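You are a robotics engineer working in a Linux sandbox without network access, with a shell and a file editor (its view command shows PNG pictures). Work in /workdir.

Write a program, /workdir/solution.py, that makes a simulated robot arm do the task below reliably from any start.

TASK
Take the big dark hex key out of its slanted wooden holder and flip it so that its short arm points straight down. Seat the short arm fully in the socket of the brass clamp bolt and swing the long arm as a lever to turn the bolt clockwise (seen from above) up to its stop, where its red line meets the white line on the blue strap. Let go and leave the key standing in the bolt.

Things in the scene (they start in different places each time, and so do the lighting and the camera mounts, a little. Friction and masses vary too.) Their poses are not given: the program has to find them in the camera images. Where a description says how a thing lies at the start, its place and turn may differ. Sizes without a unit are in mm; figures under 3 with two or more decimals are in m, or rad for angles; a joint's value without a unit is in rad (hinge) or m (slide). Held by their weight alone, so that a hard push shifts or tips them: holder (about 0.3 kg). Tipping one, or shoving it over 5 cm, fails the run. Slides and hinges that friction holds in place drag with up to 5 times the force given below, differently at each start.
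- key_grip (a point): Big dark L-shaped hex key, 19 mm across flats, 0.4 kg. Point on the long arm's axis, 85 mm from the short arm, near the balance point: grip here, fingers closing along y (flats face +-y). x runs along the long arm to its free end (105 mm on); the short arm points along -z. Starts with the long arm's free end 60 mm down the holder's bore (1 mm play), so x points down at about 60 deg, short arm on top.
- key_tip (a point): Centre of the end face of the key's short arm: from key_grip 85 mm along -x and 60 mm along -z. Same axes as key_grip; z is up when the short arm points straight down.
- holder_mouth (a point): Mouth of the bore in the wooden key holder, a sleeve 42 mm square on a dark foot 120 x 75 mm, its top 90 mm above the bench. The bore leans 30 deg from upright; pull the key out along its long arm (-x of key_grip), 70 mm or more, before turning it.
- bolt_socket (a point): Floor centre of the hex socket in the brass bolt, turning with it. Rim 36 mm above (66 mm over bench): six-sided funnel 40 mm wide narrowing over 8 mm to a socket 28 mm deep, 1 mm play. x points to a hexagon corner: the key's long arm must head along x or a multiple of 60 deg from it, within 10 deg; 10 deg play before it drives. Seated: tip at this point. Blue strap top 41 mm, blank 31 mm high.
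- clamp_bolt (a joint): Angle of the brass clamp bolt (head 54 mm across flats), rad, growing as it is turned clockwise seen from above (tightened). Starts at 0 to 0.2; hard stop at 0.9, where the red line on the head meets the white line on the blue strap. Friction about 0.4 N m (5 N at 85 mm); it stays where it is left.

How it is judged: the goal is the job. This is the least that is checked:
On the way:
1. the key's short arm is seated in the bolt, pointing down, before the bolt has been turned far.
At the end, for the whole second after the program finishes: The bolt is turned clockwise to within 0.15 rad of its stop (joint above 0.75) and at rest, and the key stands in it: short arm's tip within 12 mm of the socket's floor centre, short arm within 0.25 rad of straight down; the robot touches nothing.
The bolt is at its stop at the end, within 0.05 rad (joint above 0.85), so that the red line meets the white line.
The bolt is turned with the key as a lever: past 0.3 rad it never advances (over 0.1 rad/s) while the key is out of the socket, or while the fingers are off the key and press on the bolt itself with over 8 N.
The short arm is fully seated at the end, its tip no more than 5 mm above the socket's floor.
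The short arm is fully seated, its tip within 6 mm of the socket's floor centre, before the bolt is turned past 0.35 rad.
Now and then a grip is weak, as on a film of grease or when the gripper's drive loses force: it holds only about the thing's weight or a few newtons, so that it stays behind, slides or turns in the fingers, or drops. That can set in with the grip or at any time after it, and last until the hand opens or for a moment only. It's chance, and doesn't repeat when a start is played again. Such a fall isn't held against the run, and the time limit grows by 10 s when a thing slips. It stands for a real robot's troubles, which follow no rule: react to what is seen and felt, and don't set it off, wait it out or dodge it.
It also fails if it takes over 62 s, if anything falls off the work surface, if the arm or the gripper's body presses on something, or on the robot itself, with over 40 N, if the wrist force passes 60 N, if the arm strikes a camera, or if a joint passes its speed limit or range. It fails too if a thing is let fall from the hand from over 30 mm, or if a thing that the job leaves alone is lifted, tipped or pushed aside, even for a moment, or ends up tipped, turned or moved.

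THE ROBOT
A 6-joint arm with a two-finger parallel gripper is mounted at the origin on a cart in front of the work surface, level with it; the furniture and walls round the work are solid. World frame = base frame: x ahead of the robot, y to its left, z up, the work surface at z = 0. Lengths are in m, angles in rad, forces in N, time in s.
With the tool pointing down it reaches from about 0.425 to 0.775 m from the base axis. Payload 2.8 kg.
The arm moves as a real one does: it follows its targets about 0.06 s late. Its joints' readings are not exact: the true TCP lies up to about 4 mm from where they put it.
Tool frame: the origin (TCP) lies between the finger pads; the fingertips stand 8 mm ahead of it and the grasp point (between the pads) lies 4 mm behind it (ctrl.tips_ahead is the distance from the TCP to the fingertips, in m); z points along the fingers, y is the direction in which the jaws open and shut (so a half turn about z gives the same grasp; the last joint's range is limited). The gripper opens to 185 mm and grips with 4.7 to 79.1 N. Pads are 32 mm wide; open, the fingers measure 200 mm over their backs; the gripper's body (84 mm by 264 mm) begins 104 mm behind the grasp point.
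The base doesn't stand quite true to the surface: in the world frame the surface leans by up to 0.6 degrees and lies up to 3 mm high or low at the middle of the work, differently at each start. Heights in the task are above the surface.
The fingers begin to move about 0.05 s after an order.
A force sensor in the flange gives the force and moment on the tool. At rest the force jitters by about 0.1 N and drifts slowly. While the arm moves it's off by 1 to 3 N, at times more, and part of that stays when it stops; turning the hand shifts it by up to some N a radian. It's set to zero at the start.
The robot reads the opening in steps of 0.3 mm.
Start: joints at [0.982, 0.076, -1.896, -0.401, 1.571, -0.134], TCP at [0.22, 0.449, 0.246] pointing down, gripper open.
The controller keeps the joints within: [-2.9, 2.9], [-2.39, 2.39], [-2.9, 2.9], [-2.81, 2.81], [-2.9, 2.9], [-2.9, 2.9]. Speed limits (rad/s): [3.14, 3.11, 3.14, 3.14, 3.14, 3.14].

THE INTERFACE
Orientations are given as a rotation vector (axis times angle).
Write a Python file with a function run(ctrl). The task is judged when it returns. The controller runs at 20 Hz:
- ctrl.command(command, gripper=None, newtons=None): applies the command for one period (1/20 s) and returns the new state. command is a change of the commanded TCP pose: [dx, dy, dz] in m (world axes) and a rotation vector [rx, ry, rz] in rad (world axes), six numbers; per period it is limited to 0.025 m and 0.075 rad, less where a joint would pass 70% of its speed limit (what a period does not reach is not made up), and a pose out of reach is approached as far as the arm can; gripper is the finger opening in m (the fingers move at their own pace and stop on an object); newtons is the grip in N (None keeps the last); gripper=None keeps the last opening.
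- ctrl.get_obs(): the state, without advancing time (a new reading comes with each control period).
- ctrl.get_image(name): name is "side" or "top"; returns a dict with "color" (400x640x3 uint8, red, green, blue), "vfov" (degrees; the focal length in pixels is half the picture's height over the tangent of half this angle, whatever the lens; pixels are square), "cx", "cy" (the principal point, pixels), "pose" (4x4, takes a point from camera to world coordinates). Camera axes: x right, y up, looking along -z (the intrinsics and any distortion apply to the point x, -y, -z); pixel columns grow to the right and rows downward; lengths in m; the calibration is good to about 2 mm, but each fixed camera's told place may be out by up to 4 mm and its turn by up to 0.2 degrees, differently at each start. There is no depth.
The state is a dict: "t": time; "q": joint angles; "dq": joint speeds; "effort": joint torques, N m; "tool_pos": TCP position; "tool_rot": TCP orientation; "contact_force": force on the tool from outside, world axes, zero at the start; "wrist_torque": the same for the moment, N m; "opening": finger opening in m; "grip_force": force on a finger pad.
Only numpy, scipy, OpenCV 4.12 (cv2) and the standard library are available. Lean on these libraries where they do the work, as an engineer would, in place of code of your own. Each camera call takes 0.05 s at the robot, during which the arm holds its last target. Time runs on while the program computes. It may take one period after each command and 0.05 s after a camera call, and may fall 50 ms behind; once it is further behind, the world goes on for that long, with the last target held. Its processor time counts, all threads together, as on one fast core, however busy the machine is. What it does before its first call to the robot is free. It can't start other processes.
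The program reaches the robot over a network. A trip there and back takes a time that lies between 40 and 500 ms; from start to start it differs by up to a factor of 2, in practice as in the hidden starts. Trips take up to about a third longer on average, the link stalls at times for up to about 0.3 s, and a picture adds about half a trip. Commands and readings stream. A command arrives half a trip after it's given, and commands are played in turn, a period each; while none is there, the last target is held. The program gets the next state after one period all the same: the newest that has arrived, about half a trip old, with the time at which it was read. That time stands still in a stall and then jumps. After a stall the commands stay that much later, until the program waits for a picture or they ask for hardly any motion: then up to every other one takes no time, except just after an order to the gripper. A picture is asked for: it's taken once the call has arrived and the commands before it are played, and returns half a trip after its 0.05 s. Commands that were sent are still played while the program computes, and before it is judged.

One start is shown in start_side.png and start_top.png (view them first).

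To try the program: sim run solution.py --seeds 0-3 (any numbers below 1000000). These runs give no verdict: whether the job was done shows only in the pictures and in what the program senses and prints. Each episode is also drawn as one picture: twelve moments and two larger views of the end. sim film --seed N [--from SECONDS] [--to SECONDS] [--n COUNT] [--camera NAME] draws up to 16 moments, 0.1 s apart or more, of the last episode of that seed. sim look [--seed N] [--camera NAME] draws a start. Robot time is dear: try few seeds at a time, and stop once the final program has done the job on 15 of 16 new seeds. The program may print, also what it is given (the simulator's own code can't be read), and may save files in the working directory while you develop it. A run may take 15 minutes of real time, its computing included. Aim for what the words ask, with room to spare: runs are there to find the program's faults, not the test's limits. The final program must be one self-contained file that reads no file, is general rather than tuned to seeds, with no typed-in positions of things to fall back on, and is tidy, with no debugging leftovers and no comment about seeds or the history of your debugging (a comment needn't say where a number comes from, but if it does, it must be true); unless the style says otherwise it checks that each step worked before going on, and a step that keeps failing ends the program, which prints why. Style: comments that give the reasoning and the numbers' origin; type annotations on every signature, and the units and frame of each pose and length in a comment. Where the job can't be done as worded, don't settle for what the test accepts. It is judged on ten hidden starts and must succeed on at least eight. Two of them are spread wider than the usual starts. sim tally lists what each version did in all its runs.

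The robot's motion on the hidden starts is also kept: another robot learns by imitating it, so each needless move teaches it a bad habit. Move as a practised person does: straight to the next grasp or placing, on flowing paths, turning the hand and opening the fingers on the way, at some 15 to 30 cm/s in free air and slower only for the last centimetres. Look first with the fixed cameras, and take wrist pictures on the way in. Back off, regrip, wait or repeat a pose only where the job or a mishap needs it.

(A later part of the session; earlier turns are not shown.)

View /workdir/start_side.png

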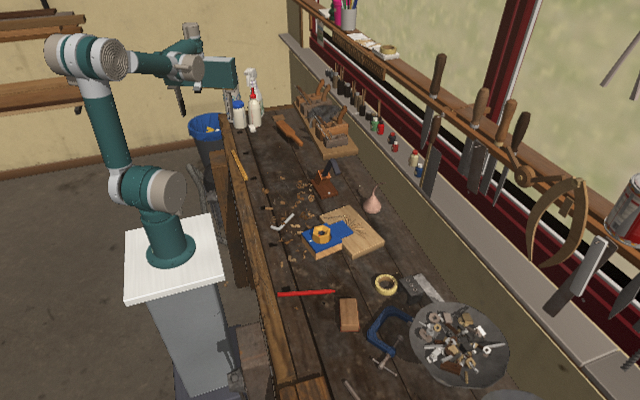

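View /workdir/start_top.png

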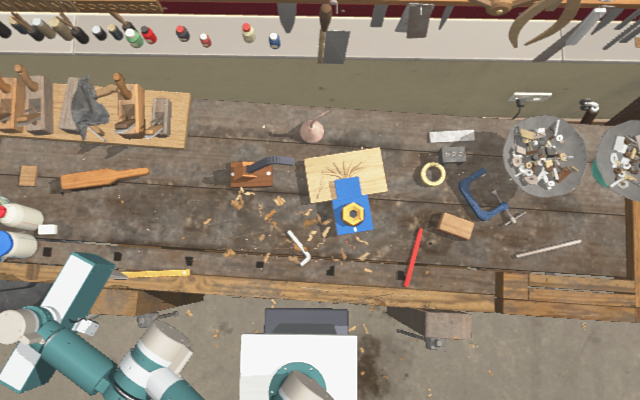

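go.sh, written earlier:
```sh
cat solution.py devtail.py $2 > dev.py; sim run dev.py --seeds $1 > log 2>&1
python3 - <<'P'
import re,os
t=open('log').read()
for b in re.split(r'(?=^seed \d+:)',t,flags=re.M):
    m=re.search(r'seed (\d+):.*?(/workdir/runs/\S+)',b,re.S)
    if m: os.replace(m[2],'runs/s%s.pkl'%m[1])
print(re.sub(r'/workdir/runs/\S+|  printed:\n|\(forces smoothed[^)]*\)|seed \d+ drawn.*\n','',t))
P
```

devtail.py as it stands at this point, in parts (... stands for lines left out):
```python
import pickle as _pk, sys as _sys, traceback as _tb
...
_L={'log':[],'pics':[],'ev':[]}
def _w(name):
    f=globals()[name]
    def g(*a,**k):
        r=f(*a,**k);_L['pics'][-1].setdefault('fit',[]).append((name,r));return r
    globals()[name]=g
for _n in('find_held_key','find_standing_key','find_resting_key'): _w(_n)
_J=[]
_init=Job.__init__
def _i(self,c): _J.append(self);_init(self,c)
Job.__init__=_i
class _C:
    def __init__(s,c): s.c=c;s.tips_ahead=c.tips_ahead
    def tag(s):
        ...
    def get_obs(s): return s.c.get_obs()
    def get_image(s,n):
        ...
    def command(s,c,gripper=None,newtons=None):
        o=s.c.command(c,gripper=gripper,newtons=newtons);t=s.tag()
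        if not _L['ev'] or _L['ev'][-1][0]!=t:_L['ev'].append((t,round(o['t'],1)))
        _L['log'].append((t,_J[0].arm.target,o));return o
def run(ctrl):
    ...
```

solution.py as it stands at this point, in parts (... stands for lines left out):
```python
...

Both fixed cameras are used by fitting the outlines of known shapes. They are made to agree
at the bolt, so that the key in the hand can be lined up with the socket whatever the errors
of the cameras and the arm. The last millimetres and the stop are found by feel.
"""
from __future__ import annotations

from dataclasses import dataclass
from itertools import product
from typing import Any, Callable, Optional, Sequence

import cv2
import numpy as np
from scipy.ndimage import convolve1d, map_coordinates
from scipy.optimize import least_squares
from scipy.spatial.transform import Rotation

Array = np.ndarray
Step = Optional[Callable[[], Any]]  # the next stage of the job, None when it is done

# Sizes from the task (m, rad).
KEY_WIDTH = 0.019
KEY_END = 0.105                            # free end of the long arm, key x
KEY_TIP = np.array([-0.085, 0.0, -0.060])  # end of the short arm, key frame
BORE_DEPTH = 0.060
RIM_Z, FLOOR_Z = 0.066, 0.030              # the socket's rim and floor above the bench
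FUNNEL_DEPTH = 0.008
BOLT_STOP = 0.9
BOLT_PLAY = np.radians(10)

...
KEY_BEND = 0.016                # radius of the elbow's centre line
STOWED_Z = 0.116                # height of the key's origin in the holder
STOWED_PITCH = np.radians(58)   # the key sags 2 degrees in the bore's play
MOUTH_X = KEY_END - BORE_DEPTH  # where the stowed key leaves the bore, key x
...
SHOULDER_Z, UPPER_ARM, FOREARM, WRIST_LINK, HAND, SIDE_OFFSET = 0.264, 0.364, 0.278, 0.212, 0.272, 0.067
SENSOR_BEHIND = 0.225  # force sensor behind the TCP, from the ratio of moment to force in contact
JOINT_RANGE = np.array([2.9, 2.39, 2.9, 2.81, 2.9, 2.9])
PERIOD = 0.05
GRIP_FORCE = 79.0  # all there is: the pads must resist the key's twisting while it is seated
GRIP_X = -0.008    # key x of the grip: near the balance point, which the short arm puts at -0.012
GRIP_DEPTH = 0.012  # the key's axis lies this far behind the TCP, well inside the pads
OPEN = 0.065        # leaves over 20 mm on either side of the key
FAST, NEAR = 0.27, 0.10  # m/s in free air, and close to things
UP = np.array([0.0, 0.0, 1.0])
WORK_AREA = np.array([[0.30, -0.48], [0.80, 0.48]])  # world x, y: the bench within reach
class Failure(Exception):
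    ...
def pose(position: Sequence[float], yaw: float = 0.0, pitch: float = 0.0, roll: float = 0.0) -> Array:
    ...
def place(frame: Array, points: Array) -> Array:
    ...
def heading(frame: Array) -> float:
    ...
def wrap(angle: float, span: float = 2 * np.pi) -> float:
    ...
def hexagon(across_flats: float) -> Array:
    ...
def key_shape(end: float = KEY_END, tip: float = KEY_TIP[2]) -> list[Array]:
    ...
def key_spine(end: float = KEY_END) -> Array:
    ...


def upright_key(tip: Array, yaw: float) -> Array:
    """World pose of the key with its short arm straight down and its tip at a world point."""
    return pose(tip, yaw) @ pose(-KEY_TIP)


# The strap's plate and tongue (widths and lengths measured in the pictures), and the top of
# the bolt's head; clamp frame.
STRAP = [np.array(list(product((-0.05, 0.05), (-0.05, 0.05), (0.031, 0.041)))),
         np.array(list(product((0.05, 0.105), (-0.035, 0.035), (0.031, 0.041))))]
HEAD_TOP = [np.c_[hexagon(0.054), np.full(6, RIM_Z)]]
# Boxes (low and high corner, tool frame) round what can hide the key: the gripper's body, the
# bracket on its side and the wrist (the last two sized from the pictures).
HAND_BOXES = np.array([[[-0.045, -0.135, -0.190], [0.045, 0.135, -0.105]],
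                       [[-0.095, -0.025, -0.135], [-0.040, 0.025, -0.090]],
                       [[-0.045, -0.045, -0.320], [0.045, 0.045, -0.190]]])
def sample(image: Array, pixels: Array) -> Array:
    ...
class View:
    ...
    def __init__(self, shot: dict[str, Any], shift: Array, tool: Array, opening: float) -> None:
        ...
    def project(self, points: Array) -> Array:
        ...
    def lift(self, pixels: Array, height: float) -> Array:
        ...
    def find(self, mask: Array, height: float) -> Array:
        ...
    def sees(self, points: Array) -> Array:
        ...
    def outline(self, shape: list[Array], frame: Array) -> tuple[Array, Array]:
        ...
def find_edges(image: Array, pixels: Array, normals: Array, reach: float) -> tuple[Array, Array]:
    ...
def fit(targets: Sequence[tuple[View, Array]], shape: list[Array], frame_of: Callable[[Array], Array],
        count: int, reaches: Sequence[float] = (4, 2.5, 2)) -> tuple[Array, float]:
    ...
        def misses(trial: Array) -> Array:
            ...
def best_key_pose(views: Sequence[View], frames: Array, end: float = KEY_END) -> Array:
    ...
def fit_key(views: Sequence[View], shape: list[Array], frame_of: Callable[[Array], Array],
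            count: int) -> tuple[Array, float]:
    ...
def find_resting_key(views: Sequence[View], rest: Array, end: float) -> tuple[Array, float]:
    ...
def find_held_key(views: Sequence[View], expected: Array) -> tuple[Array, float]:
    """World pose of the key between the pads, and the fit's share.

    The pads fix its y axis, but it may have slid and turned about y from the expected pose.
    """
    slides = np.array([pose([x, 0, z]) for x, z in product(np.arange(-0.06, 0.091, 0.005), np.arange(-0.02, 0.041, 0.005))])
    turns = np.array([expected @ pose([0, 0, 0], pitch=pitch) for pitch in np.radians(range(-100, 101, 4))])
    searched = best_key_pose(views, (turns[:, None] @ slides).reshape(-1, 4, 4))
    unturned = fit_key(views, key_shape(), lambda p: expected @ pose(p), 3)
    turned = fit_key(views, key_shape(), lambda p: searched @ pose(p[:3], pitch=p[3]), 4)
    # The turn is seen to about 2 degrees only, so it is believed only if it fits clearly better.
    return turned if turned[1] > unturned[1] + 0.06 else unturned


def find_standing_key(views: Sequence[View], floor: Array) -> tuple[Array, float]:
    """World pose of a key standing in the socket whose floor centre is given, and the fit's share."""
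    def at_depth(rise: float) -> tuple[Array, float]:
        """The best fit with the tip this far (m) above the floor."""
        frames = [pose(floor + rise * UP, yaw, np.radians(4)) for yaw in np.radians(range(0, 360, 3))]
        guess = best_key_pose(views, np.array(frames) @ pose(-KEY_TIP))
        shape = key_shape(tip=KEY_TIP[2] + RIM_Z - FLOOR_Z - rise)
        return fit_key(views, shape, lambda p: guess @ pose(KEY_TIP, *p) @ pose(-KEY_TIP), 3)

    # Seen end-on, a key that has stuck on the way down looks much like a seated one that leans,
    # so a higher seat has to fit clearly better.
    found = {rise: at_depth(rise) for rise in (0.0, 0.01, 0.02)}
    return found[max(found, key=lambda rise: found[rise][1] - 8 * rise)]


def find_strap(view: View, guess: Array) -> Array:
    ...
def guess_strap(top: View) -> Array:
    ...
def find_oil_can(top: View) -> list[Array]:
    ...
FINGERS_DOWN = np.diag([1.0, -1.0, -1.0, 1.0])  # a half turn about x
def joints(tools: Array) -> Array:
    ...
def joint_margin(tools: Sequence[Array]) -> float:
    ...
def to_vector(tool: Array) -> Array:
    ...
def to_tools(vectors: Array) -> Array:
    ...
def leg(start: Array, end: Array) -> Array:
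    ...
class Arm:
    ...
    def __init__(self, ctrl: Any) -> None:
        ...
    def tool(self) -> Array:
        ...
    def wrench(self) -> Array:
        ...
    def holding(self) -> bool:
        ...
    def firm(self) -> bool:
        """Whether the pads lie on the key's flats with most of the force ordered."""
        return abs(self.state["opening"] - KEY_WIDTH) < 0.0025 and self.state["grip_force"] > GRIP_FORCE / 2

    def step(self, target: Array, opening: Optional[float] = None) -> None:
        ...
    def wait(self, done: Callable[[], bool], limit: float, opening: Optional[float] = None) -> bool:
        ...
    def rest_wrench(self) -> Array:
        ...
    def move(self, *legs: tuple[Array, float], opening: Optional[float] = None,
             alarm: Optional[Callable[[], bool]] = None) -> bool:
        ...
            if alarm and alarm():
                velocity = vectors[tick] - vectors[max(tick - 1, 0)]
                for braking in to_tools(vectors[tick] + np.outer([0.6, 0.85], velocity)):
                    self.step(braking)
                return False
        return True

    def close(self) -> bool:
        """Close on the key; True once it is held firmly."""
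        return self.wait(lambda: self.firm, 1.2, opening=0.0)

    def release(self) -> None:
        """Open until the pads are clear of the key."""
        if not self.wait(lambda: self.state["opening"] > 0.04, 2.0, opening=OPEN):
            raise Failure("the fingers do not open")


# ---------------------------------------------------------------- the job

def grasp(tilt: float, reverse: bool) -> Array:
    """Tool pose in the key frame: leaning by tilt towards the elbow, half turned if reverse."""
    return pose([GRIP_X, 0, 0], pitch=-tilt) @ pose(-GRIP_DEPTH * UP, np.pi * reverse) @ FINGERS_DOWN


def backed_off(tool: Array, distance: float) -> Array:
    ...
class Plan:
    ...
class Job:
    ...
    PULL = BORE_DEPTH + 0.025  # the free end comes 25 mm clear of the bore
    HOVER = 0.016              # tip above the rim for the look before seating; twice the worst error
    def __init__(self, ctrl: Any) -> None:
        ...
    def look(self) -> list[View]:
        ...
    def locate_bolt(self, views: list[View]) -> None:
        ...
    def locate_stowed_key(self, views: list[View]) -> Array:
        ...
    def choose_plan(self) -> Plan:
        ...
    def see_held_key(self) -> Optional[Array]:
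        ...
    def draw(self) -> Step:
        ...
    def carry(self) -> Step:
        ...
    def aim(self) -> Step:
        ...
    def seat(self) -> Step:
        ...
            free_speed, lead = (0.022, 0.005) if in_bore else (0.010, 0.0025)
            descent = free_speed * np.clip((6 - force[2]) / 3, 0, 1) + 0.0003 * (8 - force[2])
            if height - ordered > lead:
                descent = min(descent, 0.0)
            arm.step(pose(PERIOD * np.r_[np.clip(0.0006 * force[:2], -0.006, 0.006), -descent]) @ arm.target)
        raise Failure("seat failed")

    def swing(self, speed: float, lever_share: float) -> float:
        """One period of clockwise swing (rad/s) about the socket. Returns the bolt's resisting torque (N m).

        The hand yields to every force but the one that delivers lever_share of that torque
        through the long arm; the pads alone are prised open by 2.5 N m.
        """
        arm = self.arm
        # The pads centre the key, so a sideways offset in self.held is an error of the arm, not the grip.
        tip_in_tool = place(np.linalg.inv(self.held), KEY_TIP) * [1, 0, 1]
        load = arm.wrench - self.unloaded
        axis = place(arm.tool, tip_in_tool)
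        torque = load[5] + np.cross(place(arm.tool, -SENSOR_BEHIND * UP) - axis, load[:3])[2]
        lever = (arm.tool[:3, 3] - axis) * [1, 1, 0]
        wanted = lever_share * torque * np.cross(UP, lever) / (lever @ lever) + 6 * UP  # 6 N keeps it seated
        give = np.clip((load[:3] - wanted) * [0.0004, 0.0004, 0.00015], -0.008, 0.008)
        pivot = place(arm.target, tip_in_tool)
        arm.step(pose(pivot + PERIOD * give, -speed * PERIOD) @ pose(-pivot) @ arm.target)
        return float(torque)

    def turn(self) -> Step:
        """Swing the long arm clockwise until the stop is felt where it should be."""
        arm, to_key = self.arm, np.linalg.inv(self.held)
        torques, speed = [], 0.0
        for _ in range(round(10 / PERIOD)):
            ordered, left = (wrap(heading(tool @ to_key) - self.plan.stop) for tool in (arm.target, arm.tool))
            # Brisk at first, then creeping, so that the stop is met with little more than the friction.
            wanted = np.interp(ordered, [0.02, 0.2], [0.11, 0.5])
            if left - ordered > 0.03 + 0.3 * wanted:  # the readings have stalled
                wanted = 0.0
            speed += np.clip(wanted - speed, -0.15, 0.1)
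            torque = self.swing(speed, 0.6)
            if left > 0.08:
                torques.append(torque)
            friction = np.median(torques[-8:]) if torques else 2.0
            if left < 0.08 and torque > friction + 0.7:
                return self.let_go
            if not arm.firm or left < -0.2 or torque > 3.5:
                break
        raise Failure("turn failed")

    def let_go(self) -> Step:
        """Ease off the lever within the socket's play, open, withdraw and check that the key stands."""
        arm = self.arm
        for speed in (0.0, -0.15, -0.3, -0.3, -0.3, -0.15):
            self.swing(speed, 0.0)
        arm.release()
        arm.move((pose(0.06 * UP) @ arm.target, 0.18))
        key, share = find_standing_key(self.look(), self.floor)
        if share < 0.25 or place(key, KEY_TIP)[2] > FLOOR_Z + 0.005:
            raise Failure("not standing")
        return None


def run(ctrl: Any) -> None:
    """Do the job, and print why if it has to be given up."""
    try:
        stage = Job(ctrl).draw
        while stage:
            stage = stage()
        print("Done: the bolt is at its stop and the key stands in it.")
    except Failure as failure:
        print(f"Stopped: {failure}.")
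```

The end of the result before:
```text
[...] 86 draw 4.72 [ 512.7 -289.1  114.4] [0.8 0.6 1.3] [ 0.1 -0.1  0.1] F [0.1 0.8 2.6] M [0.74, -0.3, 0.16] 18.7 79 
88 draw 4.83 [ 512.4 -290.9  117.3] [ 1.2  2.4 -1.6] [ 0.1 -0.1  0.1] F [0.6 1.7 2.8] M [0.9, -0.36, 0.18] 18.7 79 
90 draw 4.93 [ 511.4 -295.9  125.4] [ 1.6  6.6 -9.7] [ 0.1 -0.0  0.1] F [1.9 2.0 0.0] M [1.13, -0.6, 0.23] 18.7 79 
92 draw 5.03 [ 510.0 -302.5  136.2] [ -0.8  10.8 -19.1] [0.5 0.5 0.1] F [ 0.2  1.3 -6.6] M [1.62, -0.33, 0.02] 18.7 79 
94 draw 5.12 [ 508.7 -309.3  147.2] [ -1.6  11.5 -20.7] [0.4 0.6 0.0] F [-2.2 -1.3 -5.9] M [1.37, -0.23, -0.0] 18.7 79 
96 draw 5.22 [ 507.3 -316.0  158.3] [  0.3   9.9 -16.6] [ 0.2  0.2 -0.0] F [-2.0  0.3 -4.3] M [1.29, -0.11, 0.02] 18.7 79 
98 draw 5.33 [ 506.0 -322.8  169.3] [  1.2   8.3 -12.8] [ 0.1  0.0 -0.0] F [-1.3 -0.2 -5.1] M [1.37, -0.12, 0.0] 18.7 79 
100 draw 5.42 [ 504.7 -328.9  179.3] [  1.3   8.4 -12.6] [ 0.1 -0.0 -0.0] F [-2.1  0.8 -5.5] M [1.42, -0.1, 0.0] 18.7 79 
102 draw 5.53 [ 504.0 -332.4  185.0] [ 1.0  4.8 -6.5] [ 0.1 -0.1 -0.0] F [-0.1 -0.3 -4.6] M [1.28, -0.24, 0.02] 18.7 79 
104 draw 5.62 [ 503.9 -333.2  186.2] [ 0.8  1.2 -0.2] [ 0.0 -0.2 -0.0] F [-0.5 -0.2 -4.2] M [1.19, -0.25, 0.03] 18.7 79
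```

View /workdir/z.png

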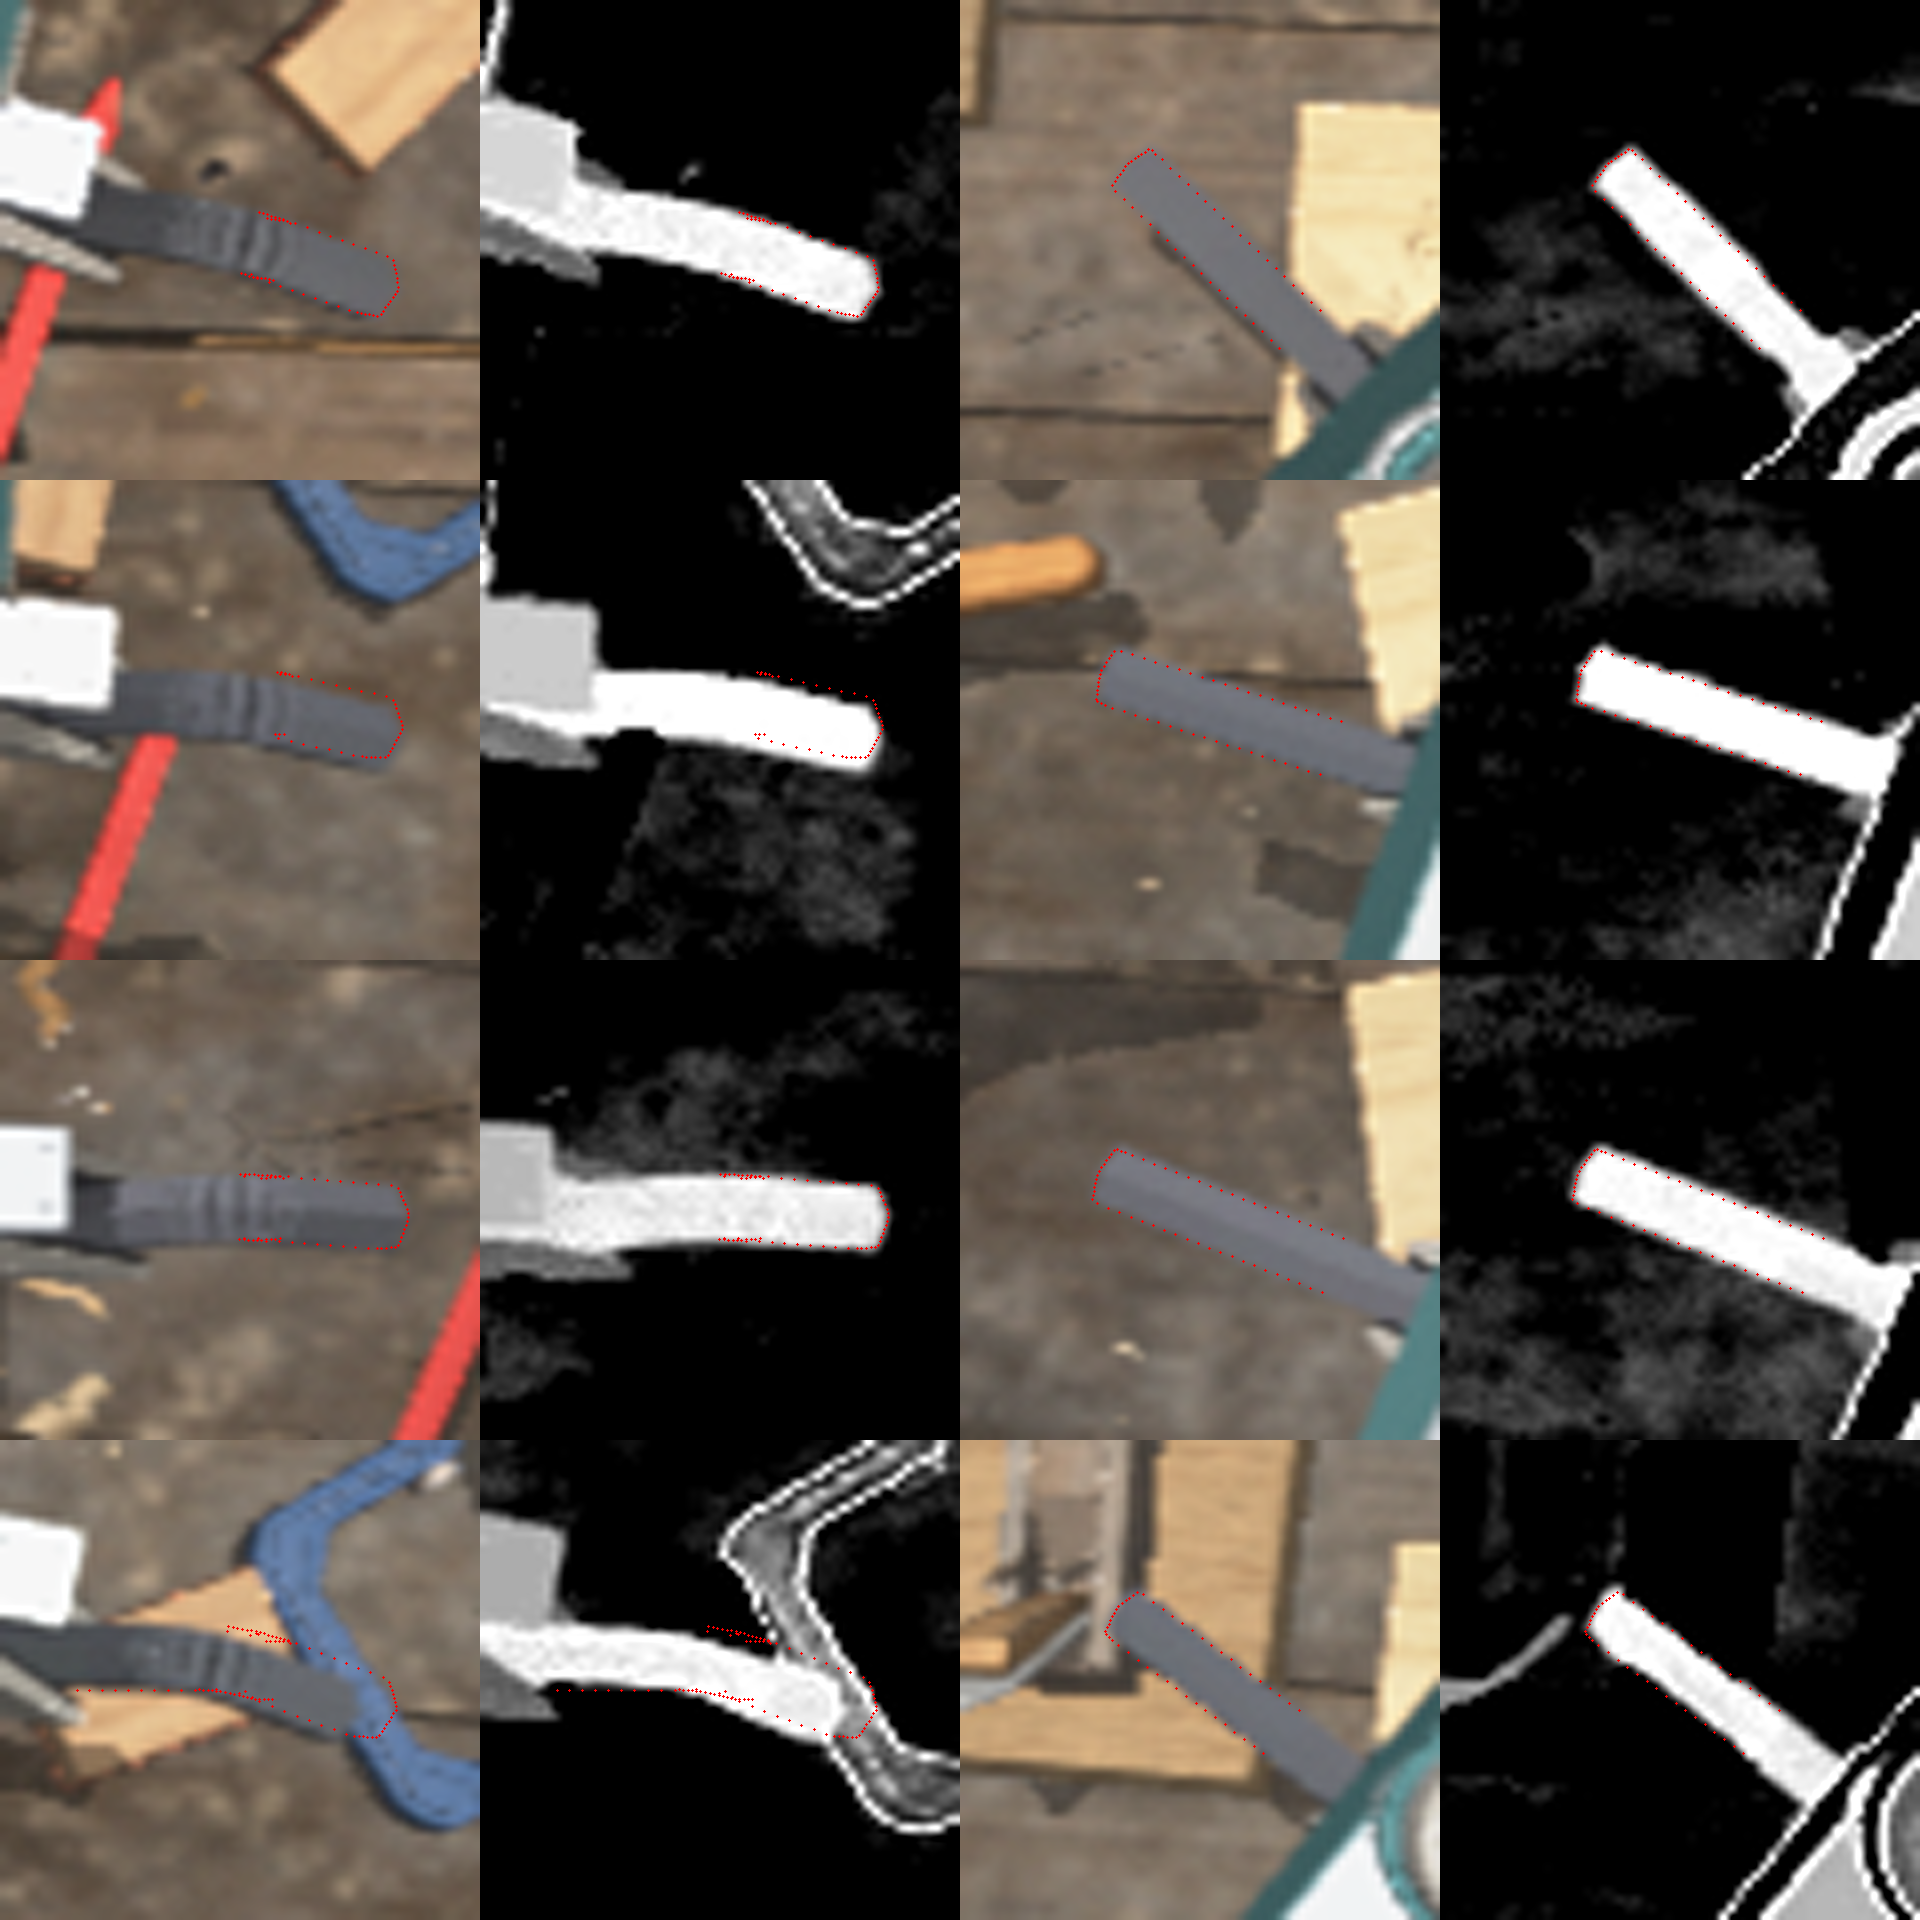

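```bash
cd /workdir; cp solution.py v1.py; python3 - <<'E'
s=open('solution.py').read()
def rep(a,b):
    global s
    assert s.count(a)==1,(a,s.count(a));s=s.replace(a,b)
def between(a,b,new):
    global s
    i=s.index(a);j=s.index(b,i);s=s[:i]+new+s[j:]
rep("from dataclasses import dataclass\n","from collections import Counter\nfrom dataclasses import dataclass\n")
rep("KEY_WIDTH = 0.019\n","KEY_WIDTH = 0.019\nKEY_WEIGHT = 3.9                           # N\n")
between('    slides = np.array([pose([x, 0, z])','def find_standing_key','''    shape = key_shape()
    in_place = fit_key(views, shape, lambda p: expected @ pose(p), 3)
    if in_place[1] > 0.85:
        return in_place
    slides = np.array([pose([x, 0, z]) for x, z in product(np.arange(-0.06, 0.096, 0.005), np.arange(-0.02, 0.041, 0.005))])
    turns = np.array([expected @ pose([0, 0, 0], pitch=pitch) for pitch in np.radians(range(-100, 101, 4))])
    slid = best_key_pose(views, expected @ slides)
    turned = best_key_pose(views, (turns[:, None] @ slides).reshape(-1, 4, 4))
    fits = [in_place, fit_key(views, shape, lambda p: slid @ pose(p), 3),
            fit_key(views, shape, lambda p: turned @ pose(p[:3], pitch=p[3]), 4)]
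    # More freedom always fits a little better, so a slip has to fit clearly better to be believed.
    return fits[int(np.argmax([share - handicap for (_, share), handicap in zip(fits, (0, 0.04, 0.09))]))]


def find_loose_key(views: Sequence[View], height: float, rolls: Sequence[float]) -> tuple[Array, float]:
    """World pose of a key lying about level at this height, rolled about its long arm by one of rolls."""
    guess, _ = max((find_resting_key(views, pose(height * UP, roll=roll), KEY_END) for roll in rolls),
                   key=lambda found: found[1])
    for _ in range(2):  # it may lean on something, so free all six degrees
        guess, share = fit_key(views, key_shape(), lambda p, start=guess: start @ pose(p[:3], *p[3:]), 6)
    return guess, share


''')
rep('''        """Whether the pads lie on the key's flats with most of the force ordered."""
        return abs(self.state["opening"] - KEY_WIDTH) < 0.0025 and self.state["grip_force"] > GRIP_FORCE / 2
''','''        """Whether the pads squeeze the key (19 mm across flats, 22 across corners) with most of the force ordered."""
        return self.holding and self.state["opening"] < 0.023 and self.state["grip_force"] > GRIP_FORCE / 2
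''')
between('    def close(self)','# ---------------------------------------------------------------- the job','''    def touch(self, tool: Array) -> None:
        """Creep towards a tool pose; on meeting something, stop 1 mm short of it."""
        zero, start = self.rest_wrench()[:3], self.target[:3, 3]
        if not self.move((tool, 0.008), alarm=lambda: np.linalg.norm(self.wrench[:3] - zero) > 4):
            back = start - tool[:3, 3]
            # The target is about 2 mm past the contact by the time that it has been felt.
            self.move((pose(0.003 * back / np.linalg.norm(back)) @ self.target, 0.03))

    def close(self) -> bool:
        """Close on the key; True once it is held firmly."""
        return self.wait(lambda: self.firm, 1.2, opening=0.0)

    def release(self, opening: float = OPEN) -> None:
        """Open until the pads are well clear of the key."""
        if not self.wait(lambda: self.state["opening"] > (opening + KEY_WIDTH) / 2, 2.0, opening=opening):
            raise Failure("the fingers do not open")


''')
s=s[:s.index('def grasp(')]+'''def grasp(x: float, depth: float, tilt: float, reverse: bool, roll: float = 0.0) -> Array:
    """Tool pose in the key frame for a grip at x on the long arm, its axis depth behind the TCP.

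    The hand leans by tilt towards the elbow, is rolled about the long arm, and is half turned if reverse.
    """
    return pose([x, 0, 0], pitch=-tilt, roll=roll) @ pose(-depth * UP, np.pi * reverse) @ FINGERS_DOWN


def backed_off(tool: Array, distance: float) -> Array:
    """The tool pose drawn back along the fingers."""
    return tool @ pose(-distance * UP)


def lean(frame: Array) -> float:
    """Angle of a frame's z axis from the vertical, up or down."""
    return float(np.arccos(min(1.0, abs(frame[2, 2]))))


@dataclass
class Plan:
    """How the key is held and which way its long arm swings."""

    grasp: Array  # tool pose in the key frame
    start: float  # world heading of the long arm when it is seated
    stop: float   # and when the bolt meets its stop


class Job:
    """The stages of the task. Each returns the stage that is to follow."""

    PULL = BORE_DEPTH + 0.025  # the free end comes 25 mm clear of the bore
    HOVER = 0.016              # tip above the rim for the look before seating; twice the worst error
    PERCH_Z = RIM_Z + KEY_WIDTH / 2  # axis of the long arm when it lies on the bolt's head
    PERCH_GRIP_X = 0.044             # key x at which the pads then clear the head by 5 mm

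    def __init__(self, ctrl: Any) -> None:
        """Look at the scene and plan."""
        self.arm = Arm(ctrl)
        self.home = self.arm.target  # here the arm hides nothing from the cameras
        self.mishaps: Counter[str] = Counter()
        self.shifts = {"top": np.zeros(3), "side": np.zeros(3)}
        views = self.look()
        self.locate_bolt(views)
        # self.key is the key's world pose where it last rested.
        self.key, share = find_resting_key(views, STOWED, MOUTH_X)
        if share < 0.5:
            raise Failure("the key was not found in its holder")
        # Upright things of about 30 mm radius that the lever must miss (world positions).
        self.obstacles = [place(self.key, [MOUTH_X, 0, 0]), *find_oil_can(views[0])]
        self.plan = self.plan_from_holder()
        self.held = self.plan.grasp  # tool pose in the key frame, as last seen
        self.unloaded = np.zeros(6)  # the wrench with the key held clear of everything

    # ---- looking and planning

    def look(self) -> list[View]:
        """Take the top and the side picture."""
        shots = {name: self.arm.ctrl.get_image(name) for name in self.shifts}
        self.arm.state = self.arm.ctrl.get_obs()
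        return [View(shots[name], shift, self.arm.tool, self.arm.state["opening"]) for name, shift in self.shifts.items()]

    def locate_bolt(self, views: list[View]) -> None:
        """Find the socket and the bolt's angle, and shift both cameras so that they agree on them."""
        top, side = views
        from_top = find_strap(top, guess_strap(top))
        from_side = find_strap(side, from_top)
        # A corner of the head lies along the strap at angle 0, and the bolt starts at 0.1 +- 0.1.
        head, share = fit([(top, top.brass)], HEAD_TOP, lambda p: from_top @ pose([p[0], p[1], 0], p[2] - 0.1),
                          3, (2, 1.5, 1.5, 1.5))
        if share < 0.4:
            raise Failure("the bolt's head was not recognised")
        self.strap_heading = heading(from_top)
        self.bolt_angle = wrap(self.strap_heading - heading(head), np.pi / 3)
        # The side camera looks along y at a slant, so it counts for less in y.
        centre = from_top[:3, 3] + (from_side[:3, 3] - from_top[:3, 3]) * [0.5, 0.25, 0]
        self.floor = centre + FLOOR_Z * UP  # world position of the socket's floor centre
        for name, view, seen in zip(self.shifts, views, (from_top, from_side)):
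            self.shifts[name] = centre - seen[:3, 3]
            view.position += self.shifts[name]

    def choose_plan(self, grasps: Sequence[tuple[Array, float]], lifted: Array) -> Plan:
        """Of (grasp, extra cost) pairs and the socket's six headings, the one with room and the least turning.

        The key is to be gripped at self.key and first brought to the world pose lifted.
        """
        sweep = BOLT_STOP - self.bolt_angle + BOLT_PLAY
        options = []
        for sixth in range(6):
            start = self.strap_heading - self.bolt_angle + sixth * np.pi / 3
            keys = [upright_key(self.floor, yaw) for yaw in np.linspace(start, start - sweep - 0.1, 12)]
            swept = np.vstack([place(key, key_spine(KEY_END + 0.005)) for key in keys])
            gap = min(np.linalg.norm((swept - spot)[:, :2], axis=1).min() for spot in self.obstacles) - 0.03 - KEY_WIDTH / 2
            for hold, extra in grasps:
                tools = [self.arm.target] + [key @ hold for key in (self.key, lifted, *keys)]
                turning = abs(np.diff([to_vector(tool)[3] for tool in tools[:4]])).sum()
                margin = joint_margin(tools)
                # Less than 0.25 rad of joint room or 20 mm of gap soon outweighs any turning.
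                cost = turning + extra + 20 * max(0.0, 0.25 - margin) + 200 * max(0.0, 0.02 - gap)
                if margin > 0.05 and gap > 0:
                    options.append((cost, Plan(hold, start, start - sweep)))
        if not options:
            raise Failure("there is no room to swing the key within the arm's reach")
        return min(options, key=lambda option: option[0])[1]

    def plan_from_holder(self) -> Plan:
        """Plan for the stowed key.

        Leaning the hand about 25 degrees on the key shares the 58 degree flip between pick and
        seat, which keeps the wrist high and away from its singular pose at both.
        """
        grasps = [(grasp(GRIP_X, GRIP_DEPTH, np.radians(tilt), reverse), np.radians(abs(tilt - 25)))
                  for tilt, reverse in product((15, 25, 33), (False, True))]
        return self.choose_plan(grasps, self.key @ pose([-self.PULL, 0, 0]))

    def see_held_key(self) -> Optional[Array]:
        """Look at the key in the hand and update self.held. Returns its world pose, or None if it is gone."""
        views = self.look()
        if not self.arm.holding:
            return None
        key, share = find_held_key(views, self.arm.tool @ np.linalg.inv(self.held))
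        if share < 0.4:
            raise Failure("something is between the fingers, but the cameras do not recognise the key")
        self.held = np.linalg.inv(key) @ self.arm.tool
        return key

    def over_socket(self, height: float) -> Array:
        """World tool pose that holds the key upright with its tip this far above the rim."""
        return upright_key(self.floor + (RIM_Z - FLOOR_Z + height) * UP, self.plan.start) @ self.held

    # ---- the job when all goes well

    def reach(self) -> Step:
        """Go to the key in its holder, narrowing the fingers on the way."""
        grip = self.key @ self.plan.grasp
        self.arm.move((backed_off(grip, 0.08), FAST), (backed_off(grip, 0.025), 0.18), (grip, NEAR), opening=OPEN)
        return self.draw

    def draw(self) -> Step:
        """Grip the key, pull it out along the bore, and see that it has come along before turning it."""
        arm, self.held = self.arm, self.plan.grasp
        if not arm.close():
            if not arm.holding:
                return self.retry("the fingers closed on nothing", self.search)
            arm.release()
            return self.retry("the grip on the stowed key is weak", self.draw)
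        arm.move((self.key @ pose([-self.PULL, 0, 0]) @ self.held, 0.13), alarm=lambda: not arm.firm)
        key = self.see_held_key()
        if key is None:
            return self.retry("the key was dropped", self.search)
        drawn = -place(np.linalg.inv(self.key), key[:3, 3])[0]
        if drawn > BORE_DEPTH + 0.005:
            return self.carry
        # Lower it to the bottom of the bore before letting go, so that it does not fall.
        if drawn > 0.01:
            arm.move((pose((drawn - 0.008) * self.key[:3, 0]) @ arm.target, 0.08))
        arm.release()
        arm.move((self.key @ self.plan.grasp, NEAR))
        return self.retry("the key stayed behind in the holder", self.draw)

    def carry(self) -> Step:
        """Flip the key on the way to the bolt, and stop with its tip just above the funnel."""
        arm, zero = self.arm, self.arm.wrench[:3]
        # Turning the hand shifts the force reading by up to 10 N; more than that is a collision.
        arm.move((self.over_socket(0.05), FAST), (self.over_socket(self.HOVER), 0.12),
                 alarm=lambda: not arm.holding or np.linalg.norm(arm.wrench[:3] - zero) > 18)
        return self.aim

    def aim(self) -> Step:
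        """See where the key really is, relative to the socket and in the hand."""
        arm = self.arm
        key = self.see_held_key() if arm.holding else None
        if key is None:
            return self.retry("the key was dropped", self.search)
        miss = place(key, KEY_TIP) - self.floor - (RIM_Z - FLOOR_Z) * UP
        if np.hypot(miss[0], miss[1]) < 0.015 and miss[2] > 0.002 and lean(key) < 0.1:
            return self.seat
        if lean(self.over_socket(0.0)) > np.radians(62):  # the gripper's body would meet the clamp
            raise Failure("the key has turned too far in the fingers to be seated")
        arm.move((pose(max(0.005, 0.03 - miss[2]) * UP) @ arm.target, NEAR),
                 (self.over_socket(0.03), NEAR), (self.over_socket(self.HOVER), NEAR))
        return self.retry("the key has shifted in the fingers", self.aim)

    def seat(self) -> Step:
        """Lower the short arm into the socket."""
        arm = self.arm
        self.unloaded = arm.rest_wrench()
        sag = arm.tool[:3, 3] - arm.target[:3, 3]  # the readings' steady offset from the target
        at_rim = pose(-sag) @ self.over_socket(0.0)
        arm.move((at_rim, 0.06))
        if self.press(at_rim[2, 3] - (RIM_Z - FLOOR_Z)):
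            return self.turn
        key = self.see_held_key()
        if key is None:
            return self.retry("the key was dropped", self.search)
        if place(key, KEY_TIP)[2] < RIM_Z - FUNNEL_DEPTH - 0.010 and lean(key) < 0.25:  # it can stand alone
            return self.retry("the key did not go home in the socket", self.regrip)
        arm.move((pose((RIM_Z + self.HOVER - place(key, KEY_TIP)[2]) * UP) @ arm.target, 0.06))
        return self.retry("the key did not enter the socket", self.aim)

    def press(self, home_z: float) -> bool:
        """Descend, yielding sideways, until the floor is felt. home_z is the TCP's expected world z then."""
        arm, force, pressing = self.arm, np.zeros(3), 0
        doubt = 0.007  # the pictures give the tip's height to about 5 mm
        for _ in range(round(7 / PERIOD)):
            force += 0.5 * ((arm.wrench - self.unloaded)[:3] - force)
            ordered, height = arm.target[2, 3] - home_z, arm.tool[2, 3] - home_z
            pressing = pressing + 1 if force[2] > 6.5 and height < doubt else 0
            if pressing >= 2:
                return True
            if not arm.holding or height < -doubt:
                break
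            # The arm gives about 12 N per mm and answers 0.2 s late, so contacts are met slowly,
            # the target never runs far ahead of the readings, and forces are followed gently.
            in_bore = doubt < ordered < RIM_Z - FLOOR_Z - FUNNEL_DEPTH - 0.003
            free_speed, lead = (0.022, 0.006) if in_bore else (0.009, 0.0035)
            descent = free_speed * np.clip((6 - force[2]) / 3, 0, 1) + 0.0003 * (9 - force[2])
            if height - ordered > lead:
                descent = min(descent, 0.0)
            arm.step(pose(PERIOD * np.r_[np.clip(0.0006 * force[:2], -0.006, 0.006), -descent]) @ arm.target)
        return False

'''+s[s.index('    def swing('):s.index('    def turn(')]+'''    def turn(self) -> Step:
        """Swing the long arm clockwise until the stop is felt where the pictures put it."""
        arm, to_key = self.arm, np.linalg.inv(self.held)
        torques, speed = [], 0.0
        for _ in range(round(8 / PERIOD)):
            ordered, left = (wrap(heading(tool @ to_key) - self.plan.stop) for tool in (arm.target, arm.tool))
            # Brisk at first, then creeping, so that the stop is met with little more than the friction.
            wanted = np.interp(ordered, [0.0, 0.18], [0.11, 0.5])
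            if left - ordered > 0.03 + 0.3 * wanted:  # the readings have stalled
                wanted = 0.0
            speed += np.clip(wanted - speed, -0.15, 0.1)
            torque = self.swing(speed, 0.6)
            if not arm.firm or left < -0.2 or torque > 3.5:
                break
            if left > 0.06:
                torques.append(torque)
            elif left < 0.04:
                # The friction is at most 2 N m; what it is here was felt on the way, if the bolt was moving.
                friction = np.median(torques[-6:]) if torques and np.median(torques[-6:]) > 0.25 else 2.0
                if torque > friction + 0.7:
                    self.ease_off()
                    return self.let_go
        self.ease_off()
        return self.retry("the bolt's stop was not felt with a firm grip", self.regrip)

    def ease_off(self) -> None:
        """Swing back 0.06 rad, well within the socket's play, so that the arm does not spring when it lets go."""
        for speed in (0.0, -0.15, -0.3, -0.3, -0.3, -0.15):
            self.swing(speed, 0.0)

    def let_go(self) -> Step:
        """Open, withdraw, and check that the key stands in the bolt."""
        self.arm.release()
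        self.arm.move((pose(0.06 * UP) @ self.arm.target, 0.18))
        key, share = find_standing_key(self.look(), self.floor)
        if share < 0.5:
            raise Failure("the bolt is at its stop, but the key is not seen standing in it")
        if place(key, KEY_TIP)[2] > FLOOR_Z + 0.005:
            return self.retry("the key has ridden up in the socket", self.regrip)
        return None

    # ---- mishaps

    def retry(self, mishap: str, stage: Step) -> Step:
        """Report a mishap and go on with the stage that mends it, unless it keeps happening."""
        self.mishaps[mishap] += 1
        if self.mishaps[mishap] > 3:
            raise Failure(f"{mishap}, four times")
        print(f"At {self.arm.state['t']:.1f} s {mishap}.")
        return stage

    def regrip(self) -> Step:
        """Take a fresh grip on the key that stands in the socket, and press it home."""
        arm = self.arm
        arm.release()
        key, share = find_standing_key(self.look(), self.floor)
        if share < 0.5:
            return self.retry("the key is not standing in the socket", self.search)
        # The pads would square up a key that leans sideways, so grip it as if it did not.
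        tip, self.held = place(key, KEY_TIP), self.plan.grasp
        leaning = pose(tip, heading(key), -np.arcsin(key[2, 0])) @ pose(-KEY_TIP)
        arm.move((leaning @ self.held, NEAR))
        self.unloaded = arm.rest_wrench() - np.r_[KEY_WEIGHT * UP, 0, 0, 0]
        if not arm.close():
            return self.retry("the grip on the standing key is weak", self.regrip)
        arm.move((upright_key(tip, heading(key)) @ self.held, 0.03))
        if not self.press(arm.target[2, 3] - (tip[2] - FLOOR_Z)):
            return self.retry("the key did not go home in the socket", self.regrip)
        return self.turn

    def search(self) -> Step:
        """Get out of the cameras' way and find where the key has ended up."""
        arm = self.arm
        arm.move((pose(max(0.01, 0.22 - arm.target[2, 3]) * UP) @ arm.target, FAST), (self.home, FAST), opening=OPEN)
        views = self.look()
        places = [(find_standing_key(views, self.floor), self.return_to_socket),
                  (find_resting_key(views, STOWED, MOUTH_X), self.return_to_holder),
                  (find_loose_key(views, self.PERCH_Z, PERCH_ROLLS), self.take_up),
                  *((find_loose_key(views, height + KEY_WIDTH / 2, FLAT_ROLLS), self.take_up) for height in (0.0, 0.03))]
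        # A loose key is fitted more freely, so the socket and the holder win near ties.
        (self.key, share), stage = max(places, key=lambda found: found[0][1] - 0.05 * (found[1] == self.take_up))
        if share < 0.55:
            raise Failure("the lost key was not found on the bench")
        return stage

    def return_to_socket(self) -> Step:
        """Go to the key that stands in the socket."""
        grip = self.key @ self.plan.grasp
        self.arm.move((pose(0.12 * UP) @ grip, FAST), (pose(0.04 * UP) @ grip, 0.15))
        self.plan.stop += np.pi / 3 * round((heading(self.key) - self.plan.start) / (np.pi / 3) + 0.3)
        return self.regrip

    def return_to_holder(self) -> Step:
        """Start afresh with the key in its holder."""
        self.plan = self.plan_from_holder()
        return self.reach

    def pick_loose(self, hold: Array, feel: bool) -> bool:
        """Grip the loose key with the tool pose hold (key frame) and lift it; feel for the bench if asked."""
        arm, grip = self.arm, self.key @ hold
        above = backed_off(grip, 0.06)
        arm.move((pose(0.06 * UP) @ above, FAST), (above, 0.18), (backed_off(grip, 0.013 * feel), 0.06), opening=0.042)
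        if feel:
            arm.touch(grip)
        if not arm.close():
            arm.release(0.042)
            if not arm.close():
                arm.release(0.042)
                arm.move((above, NEAR))
                return False
        self.held = np.linalg.inv(self.key) @ arm.tool
        return arm.move((pose((0.16 - self.key[2, 3]) * UP) @ arm.target, 0.15), alarm=lambda: not arm.holding)

    def take_up(self) -> Step:
        """Pick up a loose key: by its flats if the hand can get at them, else by way of the bolt's head."""
        if lean(self.key) > np.radians(45):
            return self.perch
        # A shallow, upright grip keeps the lower finger clear of the strap.
        grasps = [(grasp(self.PERCH_GRIP_X, 0.005, np.radians(10), reverse), 0.0) for reverse in (False, True)]
        self.plan = self.choose_plan(grasps, pose(0.08 * UP) @ self.key)
        if not self.pick_loose(self.plan.grasp, feel=False):
            return self.retry("the loose key could not be picked up", self.search)
        return self.carry

    def perch(self) -> Step:
        """Lay a key that fell on its side across the bolt's head, the short arm hanging beside the strap.

        On its side it lies on one of the two flats that must be gripped. On the head it settles
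        on its next flat, 30 degrees from upright, and both are free.
        """
        arm, side = self.arm, np.sign(self.key[2, 1])
        # The balance point goes over the bolt, and the elbow out over the strap's near end. Rolling
        # to 40 degrees from upright leaves the gripper's body 45 mm above the bench.
        laid = pose(self.floor + (self.PERCH_Z + 0.001 - FLOOR_Z) * UP, self.strap_heading,
                    roll=side * np.radians(40)) @ pose([-GRIP_X, 0, 0])
        holds = [grasp(self.PERCH_GRIP_X, 0.006, 0.0, reverse, -side * np.pi / 2) for reverse in (False, True)]
        hold = max(holds, key=lambda option: joint_margin([self.key @ option, laid @ option]))
        if not self.pick_loose(hold, feel=True):
            return self.retry("the loose key could not be picked up", self.search)
        down = laid @ self.held
        if not arm.move((pose(0.08 * UP) @ down, FAST), (pose(0.008 * UP) @ down, NEAR), alarm=lambda: not arm.holding):
            return self.retry("the key was dropped", self.search)
        arm.touch(pose(-0.008 * UP) @ down)
        arm.release(0.036)
        arm.move((backed_off(arm.target, 0.03), 0.06), (pose(0.1 * UP) @ backed_off(arm.target, 0.06), FAST))
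        self.key, share = find_loose_key(self.look(), self.PERCH_Z, PERCH_ROLLS)
        if share < 0.6 or lean(self.key) > np.radians(45):
            return self.retry("the key did not stay on the bolt's head", self.search)
        return self.take_up


def run(ctrl: Any) -> None:
    """Do the job, and print why if it has to be given up."""
    try:
        stage = Job(ctrl).reach
        while stage:
            stage = stage()
        print("Done: the bolt is at its stop and the key stands in it.")
    except Failure as failure:
        print(f"Stopped: {failure}.")
'''
rep('''# The strap's plate and tongue''','''# Ways for the key to rest: its height and lean in the holder, and rolls about the long arm.
STOWED = pose(STOWED_Z * UP, pitch=STOWED_PITCH)
FLAT_ROLLS, PERCH_ROLLS = np.radians([-90, 90]), np.radians([-30, 30])

# The strap's plate and tongue''')
open('solution.py','w').write(s)
s=open('devtail.py').read()
rep("for _n in('find_held_key','find_standing_key','find_resting_key')","for _n in('find_held_key','find_standing_key','find_resting_key','find_loose_key')")
rep("o=s.c.command(c,gripper=gripper,newtons=newtons);t=s.tag()","t=s.tag();o=_cmd(s.c,c,gripper,newtons,t)")
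rep("class _C:","def _cmd(c,cmd,g,n,t): return c.command(cmd,gripper=g,newtons=n)\nclass _C:")
rep("    print(s)\n","    print(s);print('min grip',min([o['grip_force'] for t,_,o in _L['log'] if t in('carry','seat','turn')]+[99]),'stop left %.3f'%[wrap(heading(T@np.linalg.inv(j.held))-j.plan.stop) for t,T,o in _L['log'] if t=='turn' or o is _L['log'][0][2]][-7:][0])\n")
open('devtail.py','w').write(s)
E
bash go.sh 16-27
```

```text
seed 16: ran (20.29 s, 0.26 s of it while the program computed)
  peaks : {'wrist_N': 16.46, 'joint_speed': 0.41}
    Done: the bolt is at its stop and the key stands in it.
     [('reach', 0.5), ('draw', 3.6), ('carry', 5.5), ('seat', 7.9), ('turn', 11.8), ('let_go', 15.1)] end 16.7
     | draw held [ 0.2  2.  -1. ] -0.0deg q0.96 | aim held [-3.  -1.8  1.4] 0.0deg q0.91 | let_go stan tip [ 0.  0. -0.] tilt 4.0 left 0.17 q0.90
    min grip 78.98490786552429 stop left -0.072
    bolt angle 0.865 q 0.90
seed 17: ran (21.09 s, 0.39 s of it while the program computed)
  peaks : {'wrist_N': 16.25, 'joint_speed': 0.48}
    Done: the bolt is at its stop and the key stands in it.
     [('reach', 0.5), ('draw', 4.0), ('carry', 5.9), ('seat', 9.1), ('turn', 12.8), ('let_go', 16.0)] end 17.5
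     | draw held [ 3.6  4.2 -1.3] -0.0deg q0.88 | aim held [ 2.4 -0.9 -2.8] -0.0deg q0.94 | let_go stan tip [ 0.  0. -0.] tilt 4.5 left 0.17 q0.93
    min grip 78.86975526809692 stop left -0.061
    bolt angle 0.875 q 0.90
seed 18: ran (20.31 s, 0.35 s of it while the program computed)
  peaks : {'wrist_N': 18.08, 'joint_speed': 0.48}
    Done: the bolt is at its stop and the key stands in it.
     [('reach', 0.5), ('draw', 3.7), ('carry', 6.0), ('seat', 8.6), ('turn', 11.9), ('let_go', 15.3)] end 16.8
     | draw held [-0.  -2.1 -0.8] 0.0deg q0.91 | aim held [-3.6 -4.6 -2.2] -0.0deg q0.98 | let_go stan tip [0. 0. 0.] tilt 5.4 left 0.16 q0.92
    min grip 78.60658407211304 stop left -0.074
    nocheck the blue strap's outline was not recognised
seed 19: ran (23.72 s, 0.41 s of it while the program computed)
  peaks : {'wrist_N': 17.67, 'joint_speed': 0.52}
    Done: the bolt is at its stop and the key stands in it.
     [('reach', 0.7), ('draw', 4.0), ('carry', 6.1), ('seat', 9.2), ('turn', 14.7), ('let_go', 18.4)] end 20.2
     | draw held [ 0.9 -1.8 -2.1] 0.0deg q0.92 | aim held [ 0.8 -4.8 -4.8] -0.0deg q0.88 | let_go stan tip [-0.  0.  0.] tilt 4.3 left 0.15 q0.88
    min grip 78.78514409065247 stop left -0.067
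    bolt angle 0.894 q 0.88
seed 20: ran (20.3 s, 0.53 s of it while the program computed)
  peaks : {'wrist_N': 22.44, 'joint_speed': 0.51}
    Done: the bolt is at its stop and the key stands in it.
     [('reach', 0.5), ('draw', 3.7), ('carry', 5.7), ('seat', 8.6), ('turn', 12.2), ('let_go', 15.6)] end 17.0
     | draw held [ 0.6  4.4 -0.6] 0.0deg q0.88 | aim held [-2.5  1.2  4.2] 0.0deg q0.81 | let_go stan tip [-0.  0. -0.] tilt 5.3 left 0.17 q0.91
    min grip 78.77834721401996 stop left -0.053
    bolt angle 0.858 q 0.62
seed 21: ran (19.18 s, 0.47 s of it while the program computed)
  peaks : {'wrist_N': 16.19, 'joint_speed': 0.53}
    /workdir/dev.py:354: RuntimeWarning: Mean of empty slice.
      along *= -np.sign(reach[width > 0.04].mean())  # the plate is the wide end
    numpy/_core/_methods.py:144: RuntimeWarning: invalid value encountered in scalar divide
      ret = ret.dtype.type(ret / rcount)
    Done: the bolt is at its stop and the key stands in it.
     [('reach', 0.5), ('draw', 2.9), ('carry', 5.1), ('seat', 6.9), ('turn', 10.6), ('let_go', 14.2)] end 15.8
     | draw held [-0.5  1.5 -1.9] 0.0deg q0.68 | aim held [-3.2 -0.5 -2.1] -0.0deg q0.98 | let_go stan tip [ 0.  0. -0.] tilt 5.7 left 0.16 q0.94
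    min grip 78.95125150680542 stop left -0.083
    nocheck cannot convert float NaN to integer
seed 22: ran (20.82 s, 0.39 s of it while the program computed)
  peaks : {'wrist_N': 15.57, 'joint_speed': 0.48}
    Done: the bolt is at its stop and the key stands in it.
     [('reach', 0.6), ('draw', 3.7), ('carry', 5.8), ('seat', 8.4), ('turn', 12.1), ('let_go', 15.4)] end 17.1
     | draw held [-0.3  2.7 -0.3] 0.0deg q0.86 | aim held [ 0.  -1.   3.3] 0.0deg q0.99 | let_go stan tip [0. 0. 0.] tilt 4.6 left 0.18 q0.93
    min grip 78.98051977157593 stop left -0.070
    bolt angle 0.833 q 0.90
seed 23: ran (18.59 s, 0.35 s of it while the program computed)
  peaks : {'wrist_N': 28.16, 'joint_speed': 0.46}
    Done: the bolt is at its stop and the key stands in it.
     [('reach', 0.5), ('draw', 3.1), ('carry', 4.8), ('seat', 6.6), ('turn', 10.0), ('let_go', 13.4)] end 15.1
     | draw held [-0.1 -1.9 -1.4] -0.0deg q0.93 | aim held [-3.8  0.7  0.2] -0.0deg q0.94 | let_go stan tip [ 0. -0.  0.] tilt 4.6 left 0.17 q0.87
    min grip 78.559091091156 stop left -0.092
    bolt angle 0.868 q 0.73
seed 24: ran (21.65 s, 0.53 s of it while the program computed)
  peaks : {'wrist_N': 14.76, 'joint_speed': 0.5}
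    Done: the bolt is at its stop and the key stands in it.
     [('reach', 0.5), ('draw', 4.2), ('carry', 6.2), ('seat', 9.0), ('turn', 13.7), ('let_go', 16.9)] end 18.2
     | draw held [ 3.1  3.1 -1. ] 0.0deg q0.82 | aim held [-0.8  0.8  0.8] 0.0deg q0.97 | let_go stan tip [-0.  0. -0.] tilt 4.5 left 0.18 q0.94
    min grip 78.81439805030823 stop left -0.063
    bolt angle 0.905 q 0.90
seed 25: ran (17.78 s, 0.33 s of it while the program computed)
  peaks : {'wrist_N': 23.86, 'joint_speed': 0.52}
    Done: the bolt is at its stop and the key stands in it.
     [('reach', 0.5), ('draw', 3.0), ('carry', 4.7), ('seat', 6.4), ('turn', 10.0), ('let_go', 13.2)] end 14.5
     | draw held [-0.1  0.  -1.2] -0.0deg q0.93 | aim held [-0.2  1.3 -0.9] 0.0deg q0.99 | let_go stan tip [ 0.  0. -0.] tilt 5.5 left 0.17 q0.93
    min grip 78.94492149353027 stop left -0.049
    nocheck the blue strap's outline was not recognised
seed 26: ran (18.25 s, 0.43 s of it while the program computed)
  peaks : {'wrist_N': 17.08, 'joint_speed': 0.49}
    Done: the bolt is at its stop and the key stands in it.
     [('reach', 0.4), ('draw', 3.0), ('carry', 4.9), ('seat', 6.9), ('turn', 10.0), ('let_go', 13.4)] end 14.8
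     | draw held [-1.9  1.4  0. ] -0.0deg q0.85 | aim held [-2.3  2.7  5.7] -0.0deg q0.99 | let_go stan tip [ 0.  0. -0.] tilt 4.8 left 0.18 q0.93
    min grip 78.97927165031433 stop left -0.067
    bolt angle 0.861 q 0.88
seed 27: ran (17.83 s, 0.34 s of it while the program computed)
  peaks : {'wrist_N': 26.13, 'joint_speed': 0.51}
    Done: the bolt is at its stop and the key stands in it.
     [('reach', 0.5), ('draw', 2.7), ('carry', 4.5), ('seat', 6.4), ('turn', 9.8), ('let_go', 13.0)] end 14.4
     | draw held [ 0.2 -3.4 -0.7] -0.0deg q0.87 | aim held [-1.7 -0.8  3. ] -0.0deg q0.86 | let_go stan tip [0. 0. 0.] tilt 4.4 left 0.17 q0.91
    min grip 78.38066181679707 stop left -0.072
    bolt angle 0.825 q 0.88
12 run
```

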